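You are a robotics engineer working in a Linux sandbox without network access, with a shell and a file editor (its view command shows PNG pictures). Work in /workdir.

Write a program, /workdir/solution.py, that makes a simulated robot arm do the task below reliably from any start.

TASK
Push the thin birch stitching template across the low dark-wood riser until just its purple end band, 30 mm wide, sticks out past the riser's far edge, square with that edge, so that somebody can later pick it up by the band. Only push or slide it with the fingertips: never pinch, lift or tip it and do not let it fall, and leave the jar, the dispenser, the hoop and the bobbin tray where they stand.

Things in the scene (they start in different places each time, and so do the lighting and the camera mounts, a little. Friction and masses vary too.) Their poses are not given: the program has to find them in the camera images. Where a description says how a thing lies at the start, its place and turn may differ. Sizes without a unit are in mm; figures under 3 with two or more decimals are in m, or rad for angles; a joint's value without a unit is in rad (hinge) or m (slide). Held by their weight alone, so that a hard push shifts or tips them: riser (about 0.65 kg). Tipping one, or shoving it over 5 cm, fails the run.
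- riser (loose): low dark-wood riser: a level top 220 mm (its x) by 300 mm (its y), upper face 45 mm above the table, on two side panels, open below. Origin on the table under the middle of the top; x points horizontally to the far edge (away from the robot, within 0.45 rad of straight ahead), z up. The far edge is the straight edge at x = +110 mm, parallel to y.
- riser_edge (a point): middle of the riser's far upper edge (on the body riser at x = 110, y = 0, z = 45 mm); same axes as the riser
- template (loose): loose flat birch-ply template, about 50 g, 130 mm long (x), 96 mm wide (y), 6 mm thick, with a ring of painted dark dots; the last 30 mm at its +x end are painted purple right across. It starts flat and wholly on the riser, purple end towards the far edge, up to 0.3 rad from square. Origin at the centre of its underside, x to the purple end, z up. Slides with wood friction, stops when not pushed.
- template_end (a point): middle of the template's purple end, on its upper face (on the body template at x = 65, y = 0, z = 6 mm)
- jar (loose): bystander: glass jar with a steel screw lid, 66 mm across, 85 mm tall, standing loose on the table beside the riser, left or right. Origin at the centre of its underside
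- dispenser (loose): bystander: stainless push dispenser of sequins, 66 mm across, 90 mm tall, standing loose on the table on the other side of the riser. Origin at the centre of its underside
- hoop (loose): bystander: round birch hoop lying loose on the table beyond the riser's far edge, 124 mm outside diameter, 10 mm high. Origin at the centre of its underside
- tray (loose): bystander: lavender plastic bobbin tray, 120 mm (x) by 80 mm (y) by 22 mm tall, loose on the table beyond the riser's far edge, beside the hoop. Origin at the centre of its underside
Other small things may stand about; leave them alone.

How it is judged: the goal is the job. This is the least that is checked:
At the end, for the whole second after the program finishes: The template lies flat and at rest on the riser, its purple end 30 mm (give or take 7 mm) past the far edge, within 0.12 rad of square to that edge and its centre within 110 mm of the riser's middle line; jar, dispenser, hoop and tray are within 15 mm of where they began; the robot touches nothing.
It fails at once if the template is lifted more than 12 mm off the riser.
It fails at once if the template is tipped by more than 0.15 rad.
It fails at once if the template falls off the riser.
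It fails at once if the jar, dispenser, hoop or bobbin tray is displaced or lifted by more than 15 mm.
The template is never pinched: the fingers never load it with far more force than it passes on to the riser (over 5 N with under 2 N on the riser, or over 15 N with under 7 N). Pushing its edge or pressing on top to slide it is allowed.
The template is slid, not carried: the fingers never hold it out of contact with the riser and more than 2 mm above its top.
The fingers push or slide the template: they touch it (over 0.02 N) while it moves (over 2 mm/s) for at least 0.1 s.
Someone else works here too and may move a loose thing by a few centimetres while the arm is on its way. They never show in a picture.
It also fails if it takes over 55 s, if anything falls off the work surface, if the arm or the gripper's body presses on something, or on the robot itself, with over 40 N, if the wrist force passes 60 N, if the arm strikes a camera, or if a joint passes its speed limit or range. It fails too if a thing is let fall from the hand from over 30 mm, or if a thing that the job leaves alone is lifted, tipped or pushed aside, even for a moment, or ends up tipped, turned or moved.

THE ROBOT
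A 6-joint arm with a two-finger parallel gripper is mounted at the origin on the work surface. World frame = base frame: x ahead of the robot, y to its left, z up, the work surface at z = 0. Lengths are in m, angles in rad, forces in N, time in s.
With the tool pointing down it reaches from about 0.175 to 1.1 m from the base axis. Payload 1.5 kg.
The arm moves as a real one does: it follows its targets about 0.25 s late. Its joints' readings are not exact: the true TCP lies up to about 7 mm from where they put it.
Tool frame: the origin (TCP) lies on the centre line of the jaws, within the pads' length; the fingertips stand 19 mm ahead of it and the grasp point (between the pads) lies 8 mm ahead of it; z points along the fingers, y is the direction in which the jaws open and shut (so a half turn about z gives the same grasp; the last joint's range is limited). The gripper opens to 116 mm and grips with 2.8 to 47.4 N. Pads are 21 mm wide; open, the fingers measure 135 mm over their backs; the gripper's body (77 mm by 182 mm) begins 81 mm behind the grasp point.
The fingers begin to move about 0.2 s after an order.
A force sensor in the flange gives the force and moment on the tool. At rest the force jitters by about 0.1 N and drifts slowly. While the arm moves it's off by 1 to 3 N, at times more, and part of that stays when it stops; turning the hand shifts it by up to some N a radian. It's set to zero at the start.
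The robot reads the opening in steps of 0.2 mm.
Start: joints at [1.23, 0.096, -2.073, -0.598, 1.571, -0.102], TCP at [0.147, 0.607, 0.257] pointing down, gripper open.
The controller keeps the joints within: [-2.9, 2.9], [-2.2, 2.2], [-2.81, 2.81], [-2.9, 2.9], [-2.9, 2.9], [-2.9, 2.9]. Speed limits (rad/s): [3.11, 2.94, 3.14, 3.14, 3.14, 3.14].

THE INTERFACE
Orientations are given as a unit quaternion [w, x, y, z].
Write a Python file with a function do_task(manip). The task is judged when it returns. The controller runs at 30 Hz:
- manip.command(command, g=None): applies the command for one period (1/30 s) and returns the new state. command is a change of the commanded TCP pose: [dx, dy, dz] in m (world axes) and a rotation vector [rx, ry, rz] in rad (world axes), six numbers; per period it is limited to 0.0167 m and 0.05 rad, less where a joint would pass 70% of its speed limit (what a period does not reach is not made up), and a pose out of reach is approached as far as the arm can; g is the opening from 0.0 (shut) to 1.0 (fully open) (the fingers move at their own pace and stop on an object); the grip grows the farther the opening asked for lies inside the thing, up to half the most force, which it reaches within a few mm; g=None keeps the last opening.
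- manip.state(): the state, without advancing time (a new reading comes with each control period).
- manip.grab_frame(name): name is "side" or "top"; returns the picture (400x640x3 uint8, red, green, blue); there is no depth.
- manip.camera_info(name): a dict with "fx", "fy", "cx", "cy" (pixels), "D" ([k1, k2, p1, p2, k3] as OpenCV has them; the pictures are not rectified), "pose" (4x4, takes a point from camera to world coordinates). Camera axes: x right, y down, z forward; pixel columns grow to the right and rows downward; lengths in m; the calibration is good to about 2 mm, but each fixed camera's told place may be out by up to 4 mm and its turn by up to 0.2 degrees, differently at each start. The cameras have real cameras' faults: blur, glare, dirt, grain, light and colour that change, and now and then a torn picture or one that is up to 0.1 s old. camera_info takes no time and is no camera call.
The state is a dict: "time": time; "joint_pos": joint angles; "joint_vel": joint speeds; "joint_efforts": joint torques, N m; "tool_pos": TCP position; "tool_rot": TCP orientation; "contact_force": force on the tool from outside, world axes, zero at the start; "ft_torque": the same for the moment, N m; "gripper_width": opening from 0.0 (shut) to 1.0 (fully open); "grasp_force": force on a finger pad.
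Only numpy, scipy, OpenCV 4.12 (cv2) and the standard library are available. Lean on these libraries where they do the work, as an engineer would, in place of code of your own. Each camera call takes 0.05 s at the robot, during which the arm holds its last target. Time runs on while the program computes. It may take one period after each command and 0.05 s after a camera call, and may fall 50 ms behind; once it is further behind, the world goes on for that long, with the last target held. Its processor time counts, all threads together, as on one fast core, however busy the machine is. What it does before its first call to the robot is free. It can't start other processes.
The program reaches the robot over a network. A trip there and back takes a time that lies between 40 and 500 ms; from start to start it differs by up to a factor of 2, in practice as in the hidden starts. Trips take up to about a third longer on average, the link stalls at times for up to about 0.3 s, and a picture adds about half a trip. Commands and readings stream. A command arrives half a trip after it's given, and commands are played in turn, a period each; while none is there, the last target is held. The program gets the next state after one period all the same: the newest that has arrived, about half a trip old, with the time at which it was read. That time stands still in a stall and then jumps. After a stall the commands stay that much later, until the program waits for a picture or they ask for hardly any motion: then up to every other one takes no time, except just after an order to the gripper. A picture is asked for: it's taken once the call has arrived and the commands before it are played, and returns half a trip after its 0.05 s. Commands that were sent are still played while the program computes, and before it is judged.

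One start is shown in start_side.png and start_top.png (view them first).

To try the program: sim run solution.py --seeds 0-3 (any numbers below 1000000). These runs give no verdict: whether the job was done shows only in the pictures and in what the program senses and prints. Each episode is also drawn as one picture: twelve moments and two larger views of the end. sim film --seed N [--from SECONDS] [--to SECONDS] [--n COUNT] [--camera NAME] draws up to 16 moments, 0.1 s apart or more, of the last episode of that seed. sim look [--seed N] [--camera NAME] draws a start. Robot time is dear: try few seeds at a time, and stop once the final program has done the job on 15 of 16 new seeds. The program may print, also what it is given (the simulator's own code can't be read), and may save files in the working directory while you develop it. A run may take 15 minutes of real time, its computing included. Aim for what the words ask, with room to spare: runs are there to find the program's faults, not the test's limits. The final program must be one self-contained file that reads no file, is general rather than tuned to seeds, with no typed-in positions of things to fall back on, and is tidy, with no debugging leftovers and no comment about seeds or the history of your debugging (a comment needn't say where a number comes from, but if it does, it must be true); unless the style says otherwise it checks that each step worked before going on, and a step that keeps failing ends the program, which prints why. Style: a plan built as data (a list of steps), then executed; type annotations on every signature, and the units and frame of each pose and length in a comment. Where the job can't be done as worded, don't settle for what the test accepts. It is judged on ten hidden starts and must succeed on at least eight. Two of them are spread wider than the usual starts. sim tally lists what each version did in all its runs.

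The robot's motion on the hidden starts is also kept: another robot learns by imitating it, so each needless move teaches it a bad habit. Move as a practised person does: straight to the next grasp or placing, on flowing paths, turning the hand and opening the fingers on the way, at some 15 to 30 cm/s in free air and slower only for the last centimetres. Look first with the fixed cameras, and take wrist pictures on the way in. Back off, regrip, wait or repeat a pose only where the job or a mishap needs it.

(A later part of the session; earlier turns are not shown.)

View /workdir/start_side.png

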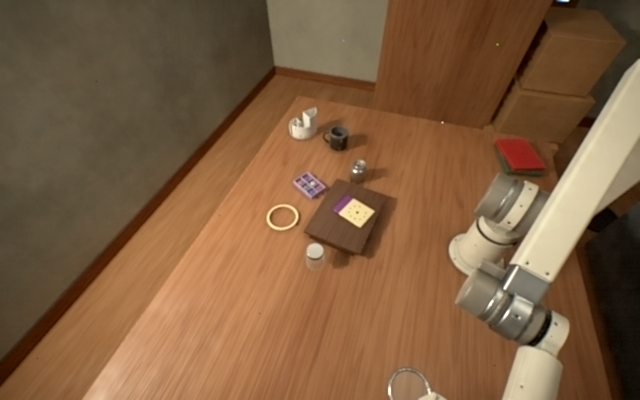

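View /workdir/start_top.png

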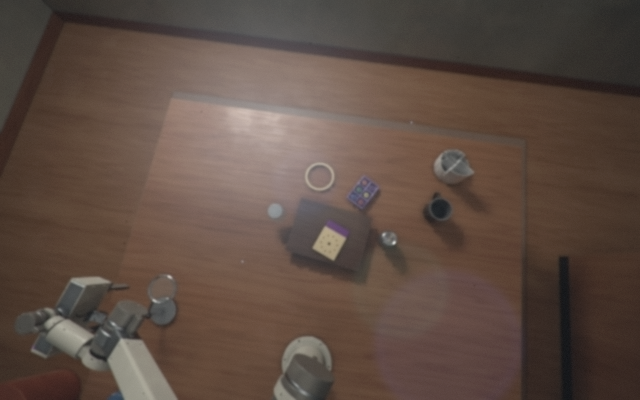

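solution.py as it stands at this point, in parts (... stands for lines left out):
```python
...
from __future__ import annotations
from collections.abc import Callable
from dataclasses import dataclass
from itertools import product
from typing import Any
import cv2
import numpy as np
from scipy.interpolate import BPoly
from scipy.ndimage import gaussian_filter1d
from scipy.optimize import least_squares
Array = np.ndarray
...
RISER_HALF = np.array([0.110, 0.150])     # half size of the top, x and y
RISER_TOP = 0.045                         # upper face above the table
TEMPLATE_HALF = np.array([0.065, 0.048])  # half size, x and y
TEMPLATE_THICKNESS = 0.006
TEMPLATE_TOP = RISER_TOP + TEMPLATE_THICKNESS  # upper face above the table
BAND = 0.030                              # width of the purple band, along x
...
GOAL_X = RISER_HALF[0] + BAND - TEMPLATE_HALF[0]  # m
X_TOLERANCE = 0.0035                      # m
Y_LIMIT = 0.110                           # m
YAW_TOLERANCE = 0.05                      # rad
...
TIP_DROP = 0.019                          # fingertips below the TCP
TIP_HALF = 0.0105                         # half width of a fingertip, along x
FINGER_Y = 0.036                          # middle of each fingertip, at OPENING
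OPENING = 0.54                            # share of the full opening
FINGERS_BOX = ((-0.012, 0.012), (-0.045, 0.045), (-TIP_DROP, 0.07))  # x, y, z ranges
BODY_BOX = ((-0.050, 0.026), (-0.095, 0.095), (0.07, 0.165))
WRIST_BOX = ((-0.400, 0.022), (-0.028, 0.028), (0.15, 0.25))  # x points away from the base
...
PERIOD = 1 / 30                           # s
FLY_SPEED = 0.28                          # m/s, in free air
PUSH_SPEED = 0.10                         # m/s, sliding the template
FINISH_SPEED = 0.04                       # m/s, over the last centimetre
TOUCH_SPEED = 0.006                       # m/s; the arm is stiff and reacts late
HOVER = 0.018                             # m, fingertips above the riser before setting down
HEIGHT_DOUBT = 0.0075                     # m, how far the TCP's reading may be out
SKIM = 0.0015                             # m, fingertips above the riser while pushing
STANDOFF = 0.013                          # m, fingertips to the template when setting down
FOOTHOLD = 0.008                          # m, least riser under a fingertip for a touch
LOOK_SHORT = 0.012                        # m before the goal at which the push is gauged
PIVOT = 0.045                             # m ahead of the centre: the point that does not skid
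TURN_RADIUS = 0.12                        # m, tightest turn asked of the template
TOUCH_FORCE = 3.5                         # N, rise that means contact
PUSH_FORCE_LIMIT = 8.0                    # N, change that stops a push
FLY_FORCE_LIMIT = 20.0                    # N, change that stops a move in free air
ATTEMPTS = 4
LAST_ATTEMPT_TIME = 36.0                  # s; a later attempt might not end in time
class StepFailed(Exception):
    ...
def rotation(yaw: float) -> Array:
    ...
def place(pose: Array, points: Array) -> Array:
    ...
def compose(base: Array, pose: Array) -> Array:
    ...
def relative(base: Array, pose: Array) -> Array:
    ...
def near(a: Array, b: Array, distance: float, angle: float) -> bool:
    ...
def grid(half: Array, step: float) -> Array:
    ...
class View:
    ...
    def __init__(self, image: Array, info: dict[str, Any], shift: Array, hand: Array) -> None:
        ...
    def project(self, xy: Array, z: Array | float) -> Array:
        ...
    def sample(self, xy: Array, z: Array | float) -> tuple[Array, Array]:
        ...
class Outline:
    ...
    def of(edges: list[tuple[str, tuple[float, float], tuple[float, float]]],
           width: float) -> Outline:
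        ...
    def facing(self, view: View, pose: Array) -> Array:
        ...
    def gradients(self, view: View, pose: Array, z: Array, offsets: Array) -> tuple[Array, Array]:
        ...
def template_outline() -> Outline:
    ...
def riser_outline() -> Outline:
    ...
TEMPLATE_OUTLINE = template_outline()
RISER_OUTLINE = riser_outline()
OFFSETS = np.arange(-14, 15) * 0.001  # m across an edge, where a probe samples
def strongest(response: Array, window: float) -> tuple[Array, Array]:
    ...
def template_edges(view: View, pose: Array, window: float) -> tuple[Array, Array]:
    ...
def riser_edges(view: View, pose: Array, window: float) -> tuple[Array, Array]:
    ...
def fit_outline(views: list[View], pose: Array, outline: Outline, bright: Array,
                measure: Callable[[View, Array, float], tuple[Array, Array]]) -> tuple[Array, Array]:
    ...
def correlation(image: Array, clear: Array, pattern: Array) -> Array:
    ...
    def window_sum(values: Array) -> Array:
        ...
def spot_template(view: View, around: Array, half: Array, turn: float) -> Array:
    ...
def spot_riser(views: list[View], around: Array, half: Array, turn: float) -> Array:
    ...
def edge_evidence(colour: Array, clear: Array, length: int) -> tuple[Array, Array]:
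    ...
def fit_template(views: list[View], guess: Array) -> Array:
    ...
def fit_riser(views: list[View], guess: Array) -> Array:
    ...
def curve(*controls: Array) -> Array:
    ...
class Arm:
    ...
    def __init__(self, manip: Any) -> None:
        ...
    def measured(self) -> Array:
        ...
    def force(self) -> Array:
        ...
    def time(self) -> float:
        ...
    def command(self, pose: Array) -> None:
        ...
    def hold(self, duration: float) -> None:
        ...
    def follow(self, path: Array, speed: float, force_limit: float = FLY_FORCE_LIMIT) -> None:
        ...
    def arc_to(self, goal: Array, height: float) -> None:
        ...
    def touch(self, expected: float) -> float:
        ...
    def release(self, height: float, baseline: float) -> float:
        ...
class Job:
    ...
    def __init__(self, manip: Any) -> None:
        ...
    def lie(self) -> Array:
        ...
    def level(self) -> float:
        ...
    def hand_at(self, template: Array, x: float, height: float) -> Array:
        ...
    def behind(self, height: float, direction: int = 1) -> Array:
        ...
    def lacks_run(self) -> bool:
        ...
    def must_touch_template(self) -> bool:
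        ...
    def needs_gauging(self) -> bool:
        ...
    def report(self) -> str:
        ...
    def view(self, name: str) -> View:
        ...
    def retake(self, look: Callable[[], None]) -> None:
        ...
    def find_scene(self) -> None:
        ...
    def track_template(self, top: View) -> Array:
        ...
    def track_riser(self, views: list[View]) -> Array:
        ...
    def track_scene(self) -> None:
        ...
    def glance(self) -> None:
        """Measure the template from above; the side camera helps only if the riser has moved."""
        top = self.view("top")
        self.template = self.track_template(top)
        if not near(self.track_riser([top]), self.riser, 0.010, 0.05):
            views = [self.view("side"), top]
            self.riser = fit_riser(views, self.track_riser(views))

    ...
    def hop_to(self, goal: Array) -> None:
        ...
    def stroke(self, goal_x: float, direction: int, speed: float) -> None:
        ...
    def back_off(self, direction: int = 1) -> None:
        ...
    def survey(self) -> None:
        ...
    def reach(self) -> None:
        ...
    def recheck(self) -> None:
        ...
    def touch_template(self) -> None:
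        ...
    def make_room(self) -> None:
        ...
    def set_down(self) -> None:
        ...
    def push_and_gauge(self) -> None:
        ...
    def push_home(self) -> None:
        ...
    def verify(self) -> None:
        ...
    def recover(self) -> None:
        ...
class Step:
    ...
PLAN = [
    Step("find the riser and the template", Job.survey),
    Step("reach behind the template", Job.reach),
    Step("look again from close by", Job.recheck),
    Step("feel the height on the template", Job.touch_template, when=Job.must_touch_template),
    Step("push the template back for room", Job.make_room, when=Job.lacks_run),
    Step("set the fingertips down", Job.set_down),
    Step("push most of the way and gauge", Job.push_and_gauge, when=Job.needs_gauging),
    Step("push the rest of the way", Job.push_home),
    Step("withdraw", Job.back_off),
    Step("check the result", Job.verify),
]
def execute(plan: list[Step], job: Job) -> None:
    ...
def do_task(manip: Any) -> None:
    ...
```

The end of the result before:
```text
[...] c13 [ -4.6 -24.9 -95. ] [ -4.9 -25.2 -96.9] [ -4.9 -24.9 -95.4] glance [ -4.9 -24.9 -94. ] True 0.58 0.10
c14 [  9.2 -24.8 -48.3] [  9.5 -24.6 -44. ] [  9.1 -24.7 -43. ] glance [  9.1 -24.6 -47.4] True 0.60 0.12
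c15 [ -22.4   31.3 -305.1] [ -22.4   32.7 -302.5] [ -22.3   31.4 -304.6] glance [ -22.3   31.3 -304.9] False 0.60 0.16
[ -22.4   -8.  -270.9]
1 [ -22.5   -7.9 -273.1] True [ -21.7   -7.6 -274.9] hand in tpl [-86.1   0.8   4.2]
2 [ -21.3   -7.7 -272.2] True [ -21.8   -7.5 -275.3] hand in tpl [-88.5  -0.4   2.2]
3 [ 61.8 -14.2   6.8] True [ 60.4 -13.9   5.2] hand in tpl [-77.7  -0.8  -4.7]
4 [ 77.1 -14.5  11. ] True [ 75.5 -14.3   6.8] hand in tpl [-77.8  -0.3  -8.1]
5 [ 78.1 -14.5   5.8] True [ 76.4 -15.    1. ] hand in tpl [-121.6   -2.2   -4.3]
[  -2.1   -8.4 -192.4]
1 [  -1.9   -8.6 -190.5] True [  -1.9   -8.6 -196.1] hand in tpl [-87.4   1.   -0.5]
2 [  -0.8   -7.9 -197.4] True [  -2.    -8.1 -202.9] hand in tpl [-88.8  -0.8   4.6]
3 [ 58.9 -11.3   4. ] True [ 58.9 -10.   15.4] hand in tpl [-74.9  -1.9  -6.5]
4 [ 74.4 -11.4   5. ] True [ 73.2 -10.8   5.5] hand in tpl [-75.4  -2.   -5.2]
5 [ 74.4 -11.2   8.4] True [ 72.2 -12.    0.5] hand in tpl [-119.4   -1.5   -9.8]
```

```bash
cd /workdir; python3 - <<'E'
s=open('solution.py').read()
s=s.replace("""        if not near(self.track_riser([top]), self.riser, 0.010, 0.05):
""","""        x, _, yaw = relative(self.riser, self.track_riser([top]))  # only the far edge matters
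        if abs(x) > 0.008 or abs(yaw) > 0.05:
""")
open('solution.py','w').write(s)
E
cat > wrap.txt <<'E'

import pickle
np.set_printoptions(precision=1,suppress=True,linewidth=200)
_do=do_task
class _M:
    def __init__(s,m): s.m=m; s.log=[]; s.pics=[]; s.info={c:m.camera_info(c) for c in('side','top')}; s.job=None
    def state(s): return s.m.state()
    def camera_info(s,c): return s.m.camera_info(c)
    def command(s,c,g=None):
        st=s.m.command(c,g); s.log.append((np.array(c),st)); return st
    def grab_frame(s,c):
        f=s.m.grab_frame(c); s.pics.append((c,f,s.m.state())); return f
def _w(st):
    def a(job):
        try: st.action(job)
        finally:
            if job.riser is not None and st.name.split()[0] not in('reach','withdraw'):
                print('%5.2f %-14s'%(job.arm.time(),st.name[:14]),job.lie()*1e3,'riser',job.riser*1e3,'floor',job.floor and round(job.floor*1e3,1),'off',None if job.offset is None else job.offset@rotation(job.riser[2])*1e3,'dz %.1f'%((job.arm.measured()[2]-job.level())*1e3),'pics',len(job.manip.pics))
    return Step(st.name,a,st.when)
PLAN=[_w(s) for s in PLAN]
def do_task(manip):
    m=_M(manip)
    try: _do(m)
    finally:
        k=int(m.info['top']['pose'][0][3]*1e6); print('id',k)
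        pickle.dump(dict(log=m.log,pics=m.pics,info=m.info),open(f'/workdir/data/r{k}.pkl','wb'))
E
cat solution.py wrap.txt > dev.py; sim run dev.py --seeds 0-3
```

```text
seed 0: ran (13.55 s, 0.2 s of it while the program computed)
  peaks (forces smoothed over 0.04 s; joint_speed as a share of its limit): {'wrist_N': 16.7, 'joint_speed': 0.21}
  printed:
     0.59 find the riser [  5.3  29.3 134.1] riser [ 598.7  -69.8 -432.4] floor None off None dz 192.7 pics 2
     4.63 look again fro [  5.3  29.4 130.2] riser [ 598.5  -69.6 -435.1] floor None off None dz 20.9 pics 4
     7.97 set the finger [  5.3  29.4 130.2] riser [ 598.5  -69.6 -435.1] floor 60.5 off None dz 0.0 pics 4
     9.82 push most of t [64.4 39.  20.7] riser [ 598.5  -69.6 -435.1] floor 60.5 off [-1.4  1.5] dz 2.3 pics 5
    10.53 push the rest  [75.  40.1  0. ] riser [ 598.5  -69.6 -435.1] floor 60.5 off [-1.4  1.5] dz 2.3 pics 5
    12.18 check the resu [71.9 41.6  2.9] riser [ 600.6  -70.6 -441.7] floor 60.5 off [-1.4  1.5] dz 61.5 pics 7
    Done: the purple end is 26.9 mm past the far edge, +0.003 rad from square, +42 mm off the middle line.
    id 354996
seed 1: ran (13.43 s, 0.23 s of it while the program computed)
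  peaks (forces smoothed over 0.04 s; joint_speed as a share of its limit): {'wrist_N': 27.54, 'joint_speed': 0.29}
  printed:
     0.77 find the riser [-13.1  -6.8 -50.9] riser [488.5  11.1 402.1] floor None off None dz 192.7 pics 2
     4.37 look again fro [-12.9  -6.8 -49.7] riser [488.5  11.1 402.1] floor None off None dz 26.9 pics 3
     7.51 set the finger [-12.9  -6.8 -49.7] riser [488.5  11.1 402.1] floor 61.3 off None dz 0.2 pics 3
     9.58 push most of t [65.6 -9.   9.9] riser [488.5  11.1 402.1] floor 61.3 off [-2.6 -1.1] dz 2.3 pics 4
    10.21 push the rest  [75.  -8.5  0. ] riser [488.5  11.1 402.1] floor 61.3 off [-2.6 -1.1] dz 2.3 pics 4
    12.04 check the resu [74.  -7.8 11.6] riser [490.1  11.6 394.1] floor 61.3 off [-2.6 -1.2] dz 61.8 pics 6
    Done: the purple end is 29.0 mm past the far edge, +0.012 rad from square, -8 mm off the middle line.
    id 339075
seed 2: ran (13.55 s, 0.15 s of it while the program computed)
  peaks (forces smoothed over 0.04 s; joint_speed as a share of its limit): {'wrist_N': 17.03, 'joint_speed': 0.22}
  printed:
     0.62 find the riser [  -2.4   16.5 -267.8] riser [ 577.  -133.1 -367.5] floor None off None dz 192.7 pics 2
     4.57 look again fro [  -2.1   16.7 -267.8] riser [ 577.  -133.1 -367.5] floor None off None dz 25.5 pics 3
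     7.87 set the finger [  -2.1   16.7 -267.8] riser [ 577.  -133.1 -367.5] floor 60.6 off None dz 0.1 pics 3
     9.98 push most of t [68.8 -4.9 12.4] riser [ 577.  -133.1 -367.5] floor 60.6 off [-5.8  1.8] dz 2.3 pics 4
    10.52 push the rest  [75.  -4.3  0. ] riser [ 577.  -133.1 -367.5] floor 60.6 off [-5.8  1.8] dz 2.3 pics 4
    12.18 check the resu [ 75.1  -4.6 -11.7] riser [ 577.9 -133.6 -369. ] floor 60.6 off [-5.8  1.8] dz 61.4 pics 6
    Done: the purple end is 30.1 mm past the far edge, -0.012 rad from square, -5 mm off the middle line.
    id 348588
seed 3: ran (13.65 s, 0.22 s of it while the program computed)
  peaks (forces smoothed over 0.04 s; joint_speed as a share of its limit): {'wrist_N': 17.12, 'joint_speed': 0.24}
  printed:
     0.59 find the riser [ -21.4   -3.2 -207. ] riser [ 581.8 -168.5   73.6] floor None off None dz 192.7 pics 2
     4.66 look again fro [ -21.5   -3.2 -197.1] riser [ 581.8 -168.5   73.6] floor None off None dz 25.7 pics 3
     7.89 set the finger [ -21.5   -3.2 -197.1] riser [ 581.8 -168.5   73.6] floor 60.7 off None dz 0.1 pics 3
    10.08 push most of t [ 67.8 -17.7 -16.8] riser [ 581.8 -168.5   73.6] floor 60.7 off [-4.8 -3.8] dz 2.3 pics 4
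    10.64 push the rest  [ 75.  -18.5   0. ] riser [ 581.8 -168.5   73.6] floor 60.7 off [-4.8 -3.8] dz 2.3 pics 4
    12.29 check the resu [ 72.2 -18.5  -0. ] riser [ 584.7 -169.7   88.4] floor 60.7 off [-4.8 -3.7] dz 61.5 pics 6
    Done: the purple end is 27.2 mm past the far edge, -0.000 rad from square, -19 mm off the middle line.
    id 362902
seed 0 drawn, picture: /workdir/pics/film_22_0.png
seed 1 drawn, picture: /workdir/pics/film_22_1.png
seed 2 drawn, picture: /workdir/pics/film_22_2.png
seed 3 drawn, picture: /workdir/pics/film_22_3.png
4 run
```

```bash
cd /workdir; cat > an.py <<'E'
import pickle,sys,cv2,numpy as np,solution as S
np.set_printoptions(precision=1,suppress=True,linewidth=200)
class M:
    def __init__(s,d): s.info=d['info']; s.p=d['pics']; s.i=0; s.st=s.p[0][2]
    def state(s): return s.st
    def grab_frame(s,c): n,f,s.st=s.p[s.i]; s.i+=1; assert n==c; return f
    def camera_info(s,c): return s.info[c]
rows=[]
for k in sys.argv[1:]:
    d=pickle.load(open(f'data/r{k}.pkl','rb')); m=M(d); j=S.Job(m); j.find_scene(); row=[]; print(k)
    n=len(m.p)
    for i in (0,n-2,1,n-3,n-1):
        m.i=i; v=j.view(m.p[i][0]); o,w=S.riser_edges(v,j.riser,.008)
        print(' ',m.p[i][0],i,*[(e,np.where(w>.15,o*1e3,np.nan)[S.RISER_OUTLINE.edges==e]) for e in('far','near')])
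        im,cl=v.sample(S.place(j.riser,S.grid([.17,.18],.001)[::-1,::-1]),.045)
        im=np.clip(im/np.median(im)*95*(.7+.3*cl[...,None]),0,255).astype('u1')[...,::-1].copy()
        for x in(60,280):
            for y in range(30,331,50): im[x,y-4:y+5]=(0,255,0)
        row.append(im)
    rows.append(np.hstack(row))
cv2.imwrite('pics/a.png',np.vstack(rows))
E
python3 an.py 354996 339075 348588 362902; python3 - <<'E'
import pickle,numpy as np
np.set_printoptions(precision=1,suppress=True,linewidth=200)
d=pickle.load(open('/workdir/data/r362902.pkl','rb')); c=d['pics'][0][2]['tool_pos'].copy()
for i,(cm,s) in enumerate(d['log']):
    c+=cm[:3]
    if s['time']>3.8 and (i%5==0 or 7.1<s['time']<8.1): print('%.2f'%s['time'],c*1e3,s['tool_pos']*1e3,s['contact_force'])
E
```

View /workdir/pics/a.png

```text
354996
  side 0 ('far', array([-0.8,  nan,  3.6,  6.1,  nan, -0.2,  0.1, -0.2,  0.3,  0.3,  0.4,  0.3])) ('near', array([3.9, 4.1, 3.9, 3.8, 4.4, 4. , 4.2, 4.4, 4.3, 4.9, 4.9, 3.7]))
  side 5 ('far', array([nan, nan, nan, nan, nan, nan, nan, 5. , 5.4, 4. , 1.8, 1.4])) ('near', array([2.8, 3. , 3.1, 2.8, 3.5, 3.3, 3.3, 3.5, 3.6, 4.1, 4.2, 2.8]))
  top 1 ('far', array([ 3.3, -4.2, -3.8, -0.7, -2.3,  1.2,  nan, -3.2,  0.4, -0. ,  nan,  2.4])) ('near', array([-1.7,  0.9,  0.8,  1.3, -1.1, -0.2, -1.1, -0.5, -0.2, -1.5,  0.6, -0.2]))
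  top 4 ('far', array([ 1. ,  2.7,  1.6,  4.4,  5.2,  nan, -7.3, -8.2, -7.7, -7. ,  nan,  3.5])) ('near', array([-2.8, -2. , -3.6, -0.1,  nan,  nan,  nan,  nan, -5.3,  1.9,  0.9,  nan]))
  top 6 ('far', array([ 1.1,  4.2,  2. ,  5.1, -0.3,  1.8,  2.6,  2.4,  3.1,  3.3,  nan,  3.8])) ('near', array([-2.1, -2.4,  nan,  nan,  nan,  nan,  nan, -2. , -1.6,  0.2, -0.8, -2. ]))
339075
  side 0 ('far', array([-1.6, -0.6, -1.5, -0.9, -1. , -1.4, -0.5, -1.6, -0.8, -1.8, -0.9, -2.2])) ('near', array([-2.7, -2. , -2.5, -2.9, -1.9, -2.7,  nan,  nan,  nan,  nan, -2.1, -1.6]))
  side 4 ('far', array([ 0.2, -0.2,  0.7,  1. ,  2. ,  1.2,  1.8,  1.6, -0.3,  0. , -0.3, -1.4])) ('near', array([-3.7, -2.8, -3. , -3.1, -2.5, -2.8, -2.9,  nan,  nan,  nan,  nan,  nan]))
  top 1 ('far', array([ 0.5,  0.2,  0.2,  0.4, -1.3, -0.3, -0.1, -1.2,  nan,  1.5,  3.8, -0. ])) ('near', array([-1.1, -1.4, -1.3, -0.9, -1. , -1.7, -0.1, -1.4, -1.2, -1.9, -0.9, -0.7]))
  top 3 ('far', array([ 1. ,  0.8,  1.5, -7.4, -6.9, -6.8, -7.8, -7.2,  1. ,  6.4,  3.5, -2. ])) ('near', array([-2.6, -1.6,  nan,  nan,  nan,  nan,  nan, -1.5, -1.2, -1.9, -2.3,  nan]))
  top 5 ('far', array([ 1.7,  1.1,  0.7,  3.5,  3.3,  3.1,  3. ,  3.1, -1. ,  5.6,  3.3, -1.5])) ('near', array([-3.4, -1. ,  nan,  nan,  nan,  nan,  nan,  nan,  nan,  nan,  nan,  nan]))
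348588
  side 0 ('far', array([-0.2, -0.1, -0.8, -0.4, -0.1, -0.3,  0.4, -0.2, -0. ,  0.4,  0.4,  0.3])) ('near', array([5.3, 5.4, 5. , 5.3, 5.6, 6.1, 5.6, 5.8, 5. , 5.1, 5.4, 5. ]))
  side 4 ('far', array([nan, nan, nan, 6. , 6.7, 6.6, 6.8, 5.4, 1. , 1.4, 1.7, 1.5])) ('near', array([3. , 3.5, 4. , 4. , 4.1, 4.5, 4. , 4.6, 4.7, 4.5, 3.6, 3.4]))
  top 1 ('far', array([6. , 7.7, 5.6, 4.5, 7.4, 3.6, 8.1, 7.5, 4.6, 8.5, 2.8, 1.8])) ('near', array([ 1.3,  1.2, -0.3,  0.2,  3.6, -0.1,  0.4, -0.3,  0.3, -0.8, -0.6, -1.3]))
  top 3 ('far', array([ 8.4,  0.3, -8. , -2.7, -2.2, -0.5, -2.5, -3.2,  nan,  5.7,  4.3,  0.2])) ('near', array([ 0.3, -2.6,  0.2, -1.1, -2.3,  nan,  nan,  nan,  nan,  nan,  nan,  nan]))
  top 5 ('far', array([ 5.8,  0.1, -1.3,  3.8,  3.9,  4.8,  4.7,  4. ,  nan,  nan,  4.1,  2.3])) ('near', array([-1. ,  0.8, -0.8,  0.6,  1.4,  nan,  nan,  nan,  nan,  nan, -0.4, -0.9]))
362902
  side 0 ('far', array([-0.6, -0.3, -0.5, -0.5, -1. , -0.3, -0.5, -0.2,  0. ,  0.3, -0.1,  0. ])) ('near', array([-0.2,  nan,  nan,  1.8, -0.6,  1.4,  2.3,  0.5, -0. ,  nan,  nan,  nan]))
  side 4 ('far', array([ 0.5,  0.2,  5.8,  4.5,  3.9,  3.5,  2.7, -0.1,  1.3,  1.6,  1.4,  0.8])) ('near', array([-1. , -0.6,  0.6,  nan, -1.7, -0. ,  0.2, -0.3, -0.8,  nan,  nan,  nan]))
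  top 1 ('far', array([ 0.3,  1.1,  1. ,  0.2,  1. ,  0.7, -1.3, -0.6,  1.2,  0.8, -0.1,  0.9])) ('near', array([ 1.1,  nan,  1.5,  2.1, -3.7, -0.3, -0.3,  nan, -1.5, -0.1, -0.9, -3.3]))
  top 3 ('far', array([ 1. ,  1.2,  1.4, -5. , -4.4, -4. , -4.6, -6.6,  1.9,  1.5,  1.5,  1.1])) ('near', array([ 2.3,  nan,  0.4, -2.3,  nan,  nan,  nan,  nan,  nan, -1.2, -3.6,  nan]))
  top 5 ('far', array([-1.6,  2.7,  1.2,  3.6,  3.8,  3.6,  2.4,  2. ,  1.8,  1.7,  1. ,  1.8])) ('near', array([ 1.4,  nan,  0.8, -2. ,  nan,  nan,  nan,  nan,  nan,  nan,  nan,  nan]))
3.96 [ 465.4 -143.8  131. ] [429.1 -62.9 182.8] [ 0.4 -2.5  0.4]
4.12 [ 472.1 -159.5   99.5] [ 445.2 -100.2  164. ] [ 0.6 -2.4 -0. ]
4.29 [ 472.9 -161.5   83.7] [ 458.6 -131.8  137.9] [ 1.4 -2.9  0.5]
4.69 [ 473.  -161.5   82. ] [ 468.4 -157.8   88.4] [ 0.1 -2.4 -0.2]
4.86 [ 473.  -161.5   77. ] [ 472.  -160.1   85.5] [ 0.  -2.2 -0.1]
5.03 [ 473.  -161.5   71.6] [ 473.1 -160.7   83.7] [ 0.1 -2.6 -0.3]
5.20 [ 473.  -161.5   70.9] [ 473.2 -161.    78.6] [ 0.  -2.7 -0.3]
5.36 [ 473.  -161.5   69.9] [ 472.9 -161.    73.9] [ 0.4 -2.6 -0.1]
5.53 [ 473.  -161.5   68.9] [ 473.1 -161.1   72.3] [ 0.5 -2.7 -0.2]
5.69 [ 473.  -161.5   67.9] [ 473.2 -161.2   71.2] [ 0.2 -2.6 -0.1]
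5.86 [ 473.  -161.5   66.9] [ 473.3 -161.2   70.1] [ 0.4 -2.7 -0.1]
6.03 [ 473.  -161.5   65.9] [ 473.3 -161.2   69.1] [ 0.2 -2.6  0. ]
6.19 [ 473.  -161.5   64.9] [ 473.3 -161.2   68. ] [ 0.6 -2.4  0.3]
6.36 [ 473.  -161.5   63.9] [ 473.3 -161.2   67. ] [ 0.4 -2.5 -0. ]
6.53 [ 473.  -161.5   62.9] [ 473.3 -161.2   66. ] [-0.  -2.4  0.5]
6.70 [ 473.  -161.5   61.9] [ 473.3 -161.2   65. ] [ 0.1 -2.4  0.5]
6.86 [ 473.  -161.5   60.9] [ 473.3 -161.2   64. ] [-0.  -2.3  0.1]
7.03 [ 473.  -161.5   59.9] [ 473.3 -161.2   63. ] [-0.1 -2.8 -0. ]
7.12 [ 473.  -161.5   59.3] [ 473.3 -161.2   62.4] [-0.  -2.7 -0.2]
7.17 [ 473.  -161.5   59.1] [ 473.3 -161.2   62.2] [ 0.  -2.9  0. ]
7.20 [ 473.  -161.5   58.9] [ 473.3 -161.2   62. ] [ 0.1 -2.7  0.1]
7.23 [ 473.  -161.5   58.7] [ 473.3 -161.2   61.8] [ 0.3 -2.9  0.1]
7.26 [ 473.  -161.5   58.5] [ 473.3 -161.2   61.6] [ 0.2 -2.8 -0.1]
7.29 [ 473.  -161.5   58.3] [ 473.3 -161.2   61.4] [-0.2 -3.  -0.1]
7.33 [ 473.  -161.5   58.1] [ 473.3 -161.2   61.2] [-0.2 -2.8  0.1]
7.37 [ 473.  -161.5   57.9] [ 473.3 -161.2   61. ] [ 0.1 -2.6  0.1]
7.40 [ 473.  -161.5   57.7] [ 473.3 -161.2   60.8] [-1.5 -2.4  3.3]
7.42 [ 473.  -161.5   57.5] [ 473.4 -161.2   60.7] [-4.5 -1.3  9.3]
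7.47 [ 473.  -161.5   62.2] [ 473.6 -161.3   60.8] [-4.  -0.9  9.5]
7.49 [ 473.  -161.5   62.2] [ 473.7 -161.3   60.7] [-3.9 -1.3 10.5]
7.53 [ 473.  -161.5   62.2] [ 473.9 -161.4   60.7] [-4.3 -0.8 12.7]
7.56 [ 473.  -161.5   62.2] [ 474.  -161.5   60.7] [-4.8 -0.6 14.1]
7.59 [ 473.  -161.5   62.2] [ 474.1 -161.5   60.7] [-5.3 -0.7 16. ]
7.62 [ 473.  -161.5   62.2] [ 474.3 -161.6   60.7] [-5.  -0.4 16.8]
7.67 [ 473.  -161.5   62.2] [ 474.3 -161.6   60.7] [-5.1 -0.3 16.2]
7.70 [ 473.  -161.5   62.2] [ 474.3 -161.6   60.7] [-5.1 -0.4 16.1]
7.72 [ 473.  -161.5   62.2] [ 474.3 -161.6   60.7] [-5.1 -0.4 16.1]
7.76 [ 473.  -161.5   62.2] [ 474.3 -161.6   60.7] [-5.  -0.4 16.2]
7.79 [ 473.  -161.5   62.2] [ 474.3 -161.6   60.7] [-4.9 -0.3 15.8]
7.83 [ 473.  -161.5   62.2] [ 474.2 -161.6   60.8] [-3.3 -0.6 11. ]
7.86 [ 473.  -161.5   62.2] [ 474.2 -161.6   60.8] [-1.1 -1.1  5.6]
7.89 [ 473.  -161.5   62.2] [ 474.2 -161.6   60.9] [ 1.9 -2.1  2.7]
7.93 [ 473.  -161.5   62.2] [ 474.1 -161.5   60.9] [ 2.  -3.1  1.9]
7.97 [ 473.  -161.5   62.2] [ 473.9 -161.5   60.9] [ 2.2 -3.5  2. ]
8.00 [ 473.2 -161.6   62.2] [ 473.6 -161.3   60.9] [ 1.2 -3.2  1.3]
8.03 [ 473.6 -161.7   62.2] [ 473.3 -161.2   60.9] [ 0.4 -3.1  0.3]
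8.07 [ 474.1 -161.8   62.2] [ 473.  -161.1   60.9] [ 0.2 -2.7 -0.3]
8.19 [ 479.2 -162.7   62.2] [ 473.2 -161.1   62. ] [ 0.1 -3.3 -0.4]
8.36 [ 491.3 -166.2   62.2] [ 473.  -161.1   62.2] [-0.  -2.8 -0.6]
8.53 [ 505.9 -171.8   62.2] [ 479.5 -164.3   65.3] [-0.1 -2.7 -0.3]
8.70 [ 520.9 -176.8   62.2] [ 490.4 -168.4   64.9] [-0.4 -2.4 -0.1]
8.87 [ 536.1 -181.4   62.2] [ 503.9 -171.8   63.5] [-0.9 -2.7 -0.6]
9.03 [ 551.3 -185.3   62.2] [ 518.6 -175.8   63.1] [ 0.2 -1.7 -0.6]
9.19 [ 563.9 -188.2   62.2] [ 532.8 -179.8   63.1] [-0.2 -2.5  0. ]
9.36 [ 570.  -189.4   62.2] [ 547.7 -183.8   63. ] [-0.5 -2.4 -0.1]
9.53 [ 570.8 -189.6   62.2] [ 560.7 -186.9   63.1] [-0.1 -2.4  0.2]
9.70 [ 570.8 -189.6   62.2] [ 567.4 -188.4   63.1] [-0.4 -2.5 -0.2]
10.11 [ 570.8 -189.6   62.2] [ 570.6 -189.1   63.1] [-0.1 -2.  -0.5]
10.28 [ 574.9 -190.5   62.2] [ 570.8 -189.2   63.1] [ 0.  -2.3 -0.3]
10.44 [ 578.2 -191.2   62.2] [ 571.3 -189.2   63. ] [-0.8 -2.4 -0.4]
10.61 [ 578.2 -191.2   62.2] [ 574.5 -189.9   63. ] [ 0.1 -2.4 -0.6]
10.78 [ 577.2 -191.2   62.5] [ 577.4 -190.6   63.1] [-0.1 -2.3 -0.5]
10.94 [ 568.9 -191.9   65.7] [ 577.9 -190.7   63. ] [ 0.1 -2.5 -0.1]
11.12 [ 552.6 -193.2   77.9] [ 577.9 -190.7   63. ] [ 0.2 -2.3 -0.3]
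11.28 [ 535.7 -194.6   97.3] [ 573.1 -189.8   66.4] [ 0.9 -2.  -1.2]
11.44 [ 523.8 -195.5  113.9] [ 556.4 -190.9   77.4] [ 0.  -1.9 -0.9]
11.62 [ 518.9 -195.9  121.4] [ 540.3 -193.2   95.7] [ 0.8 -2.3 -0.6]
```

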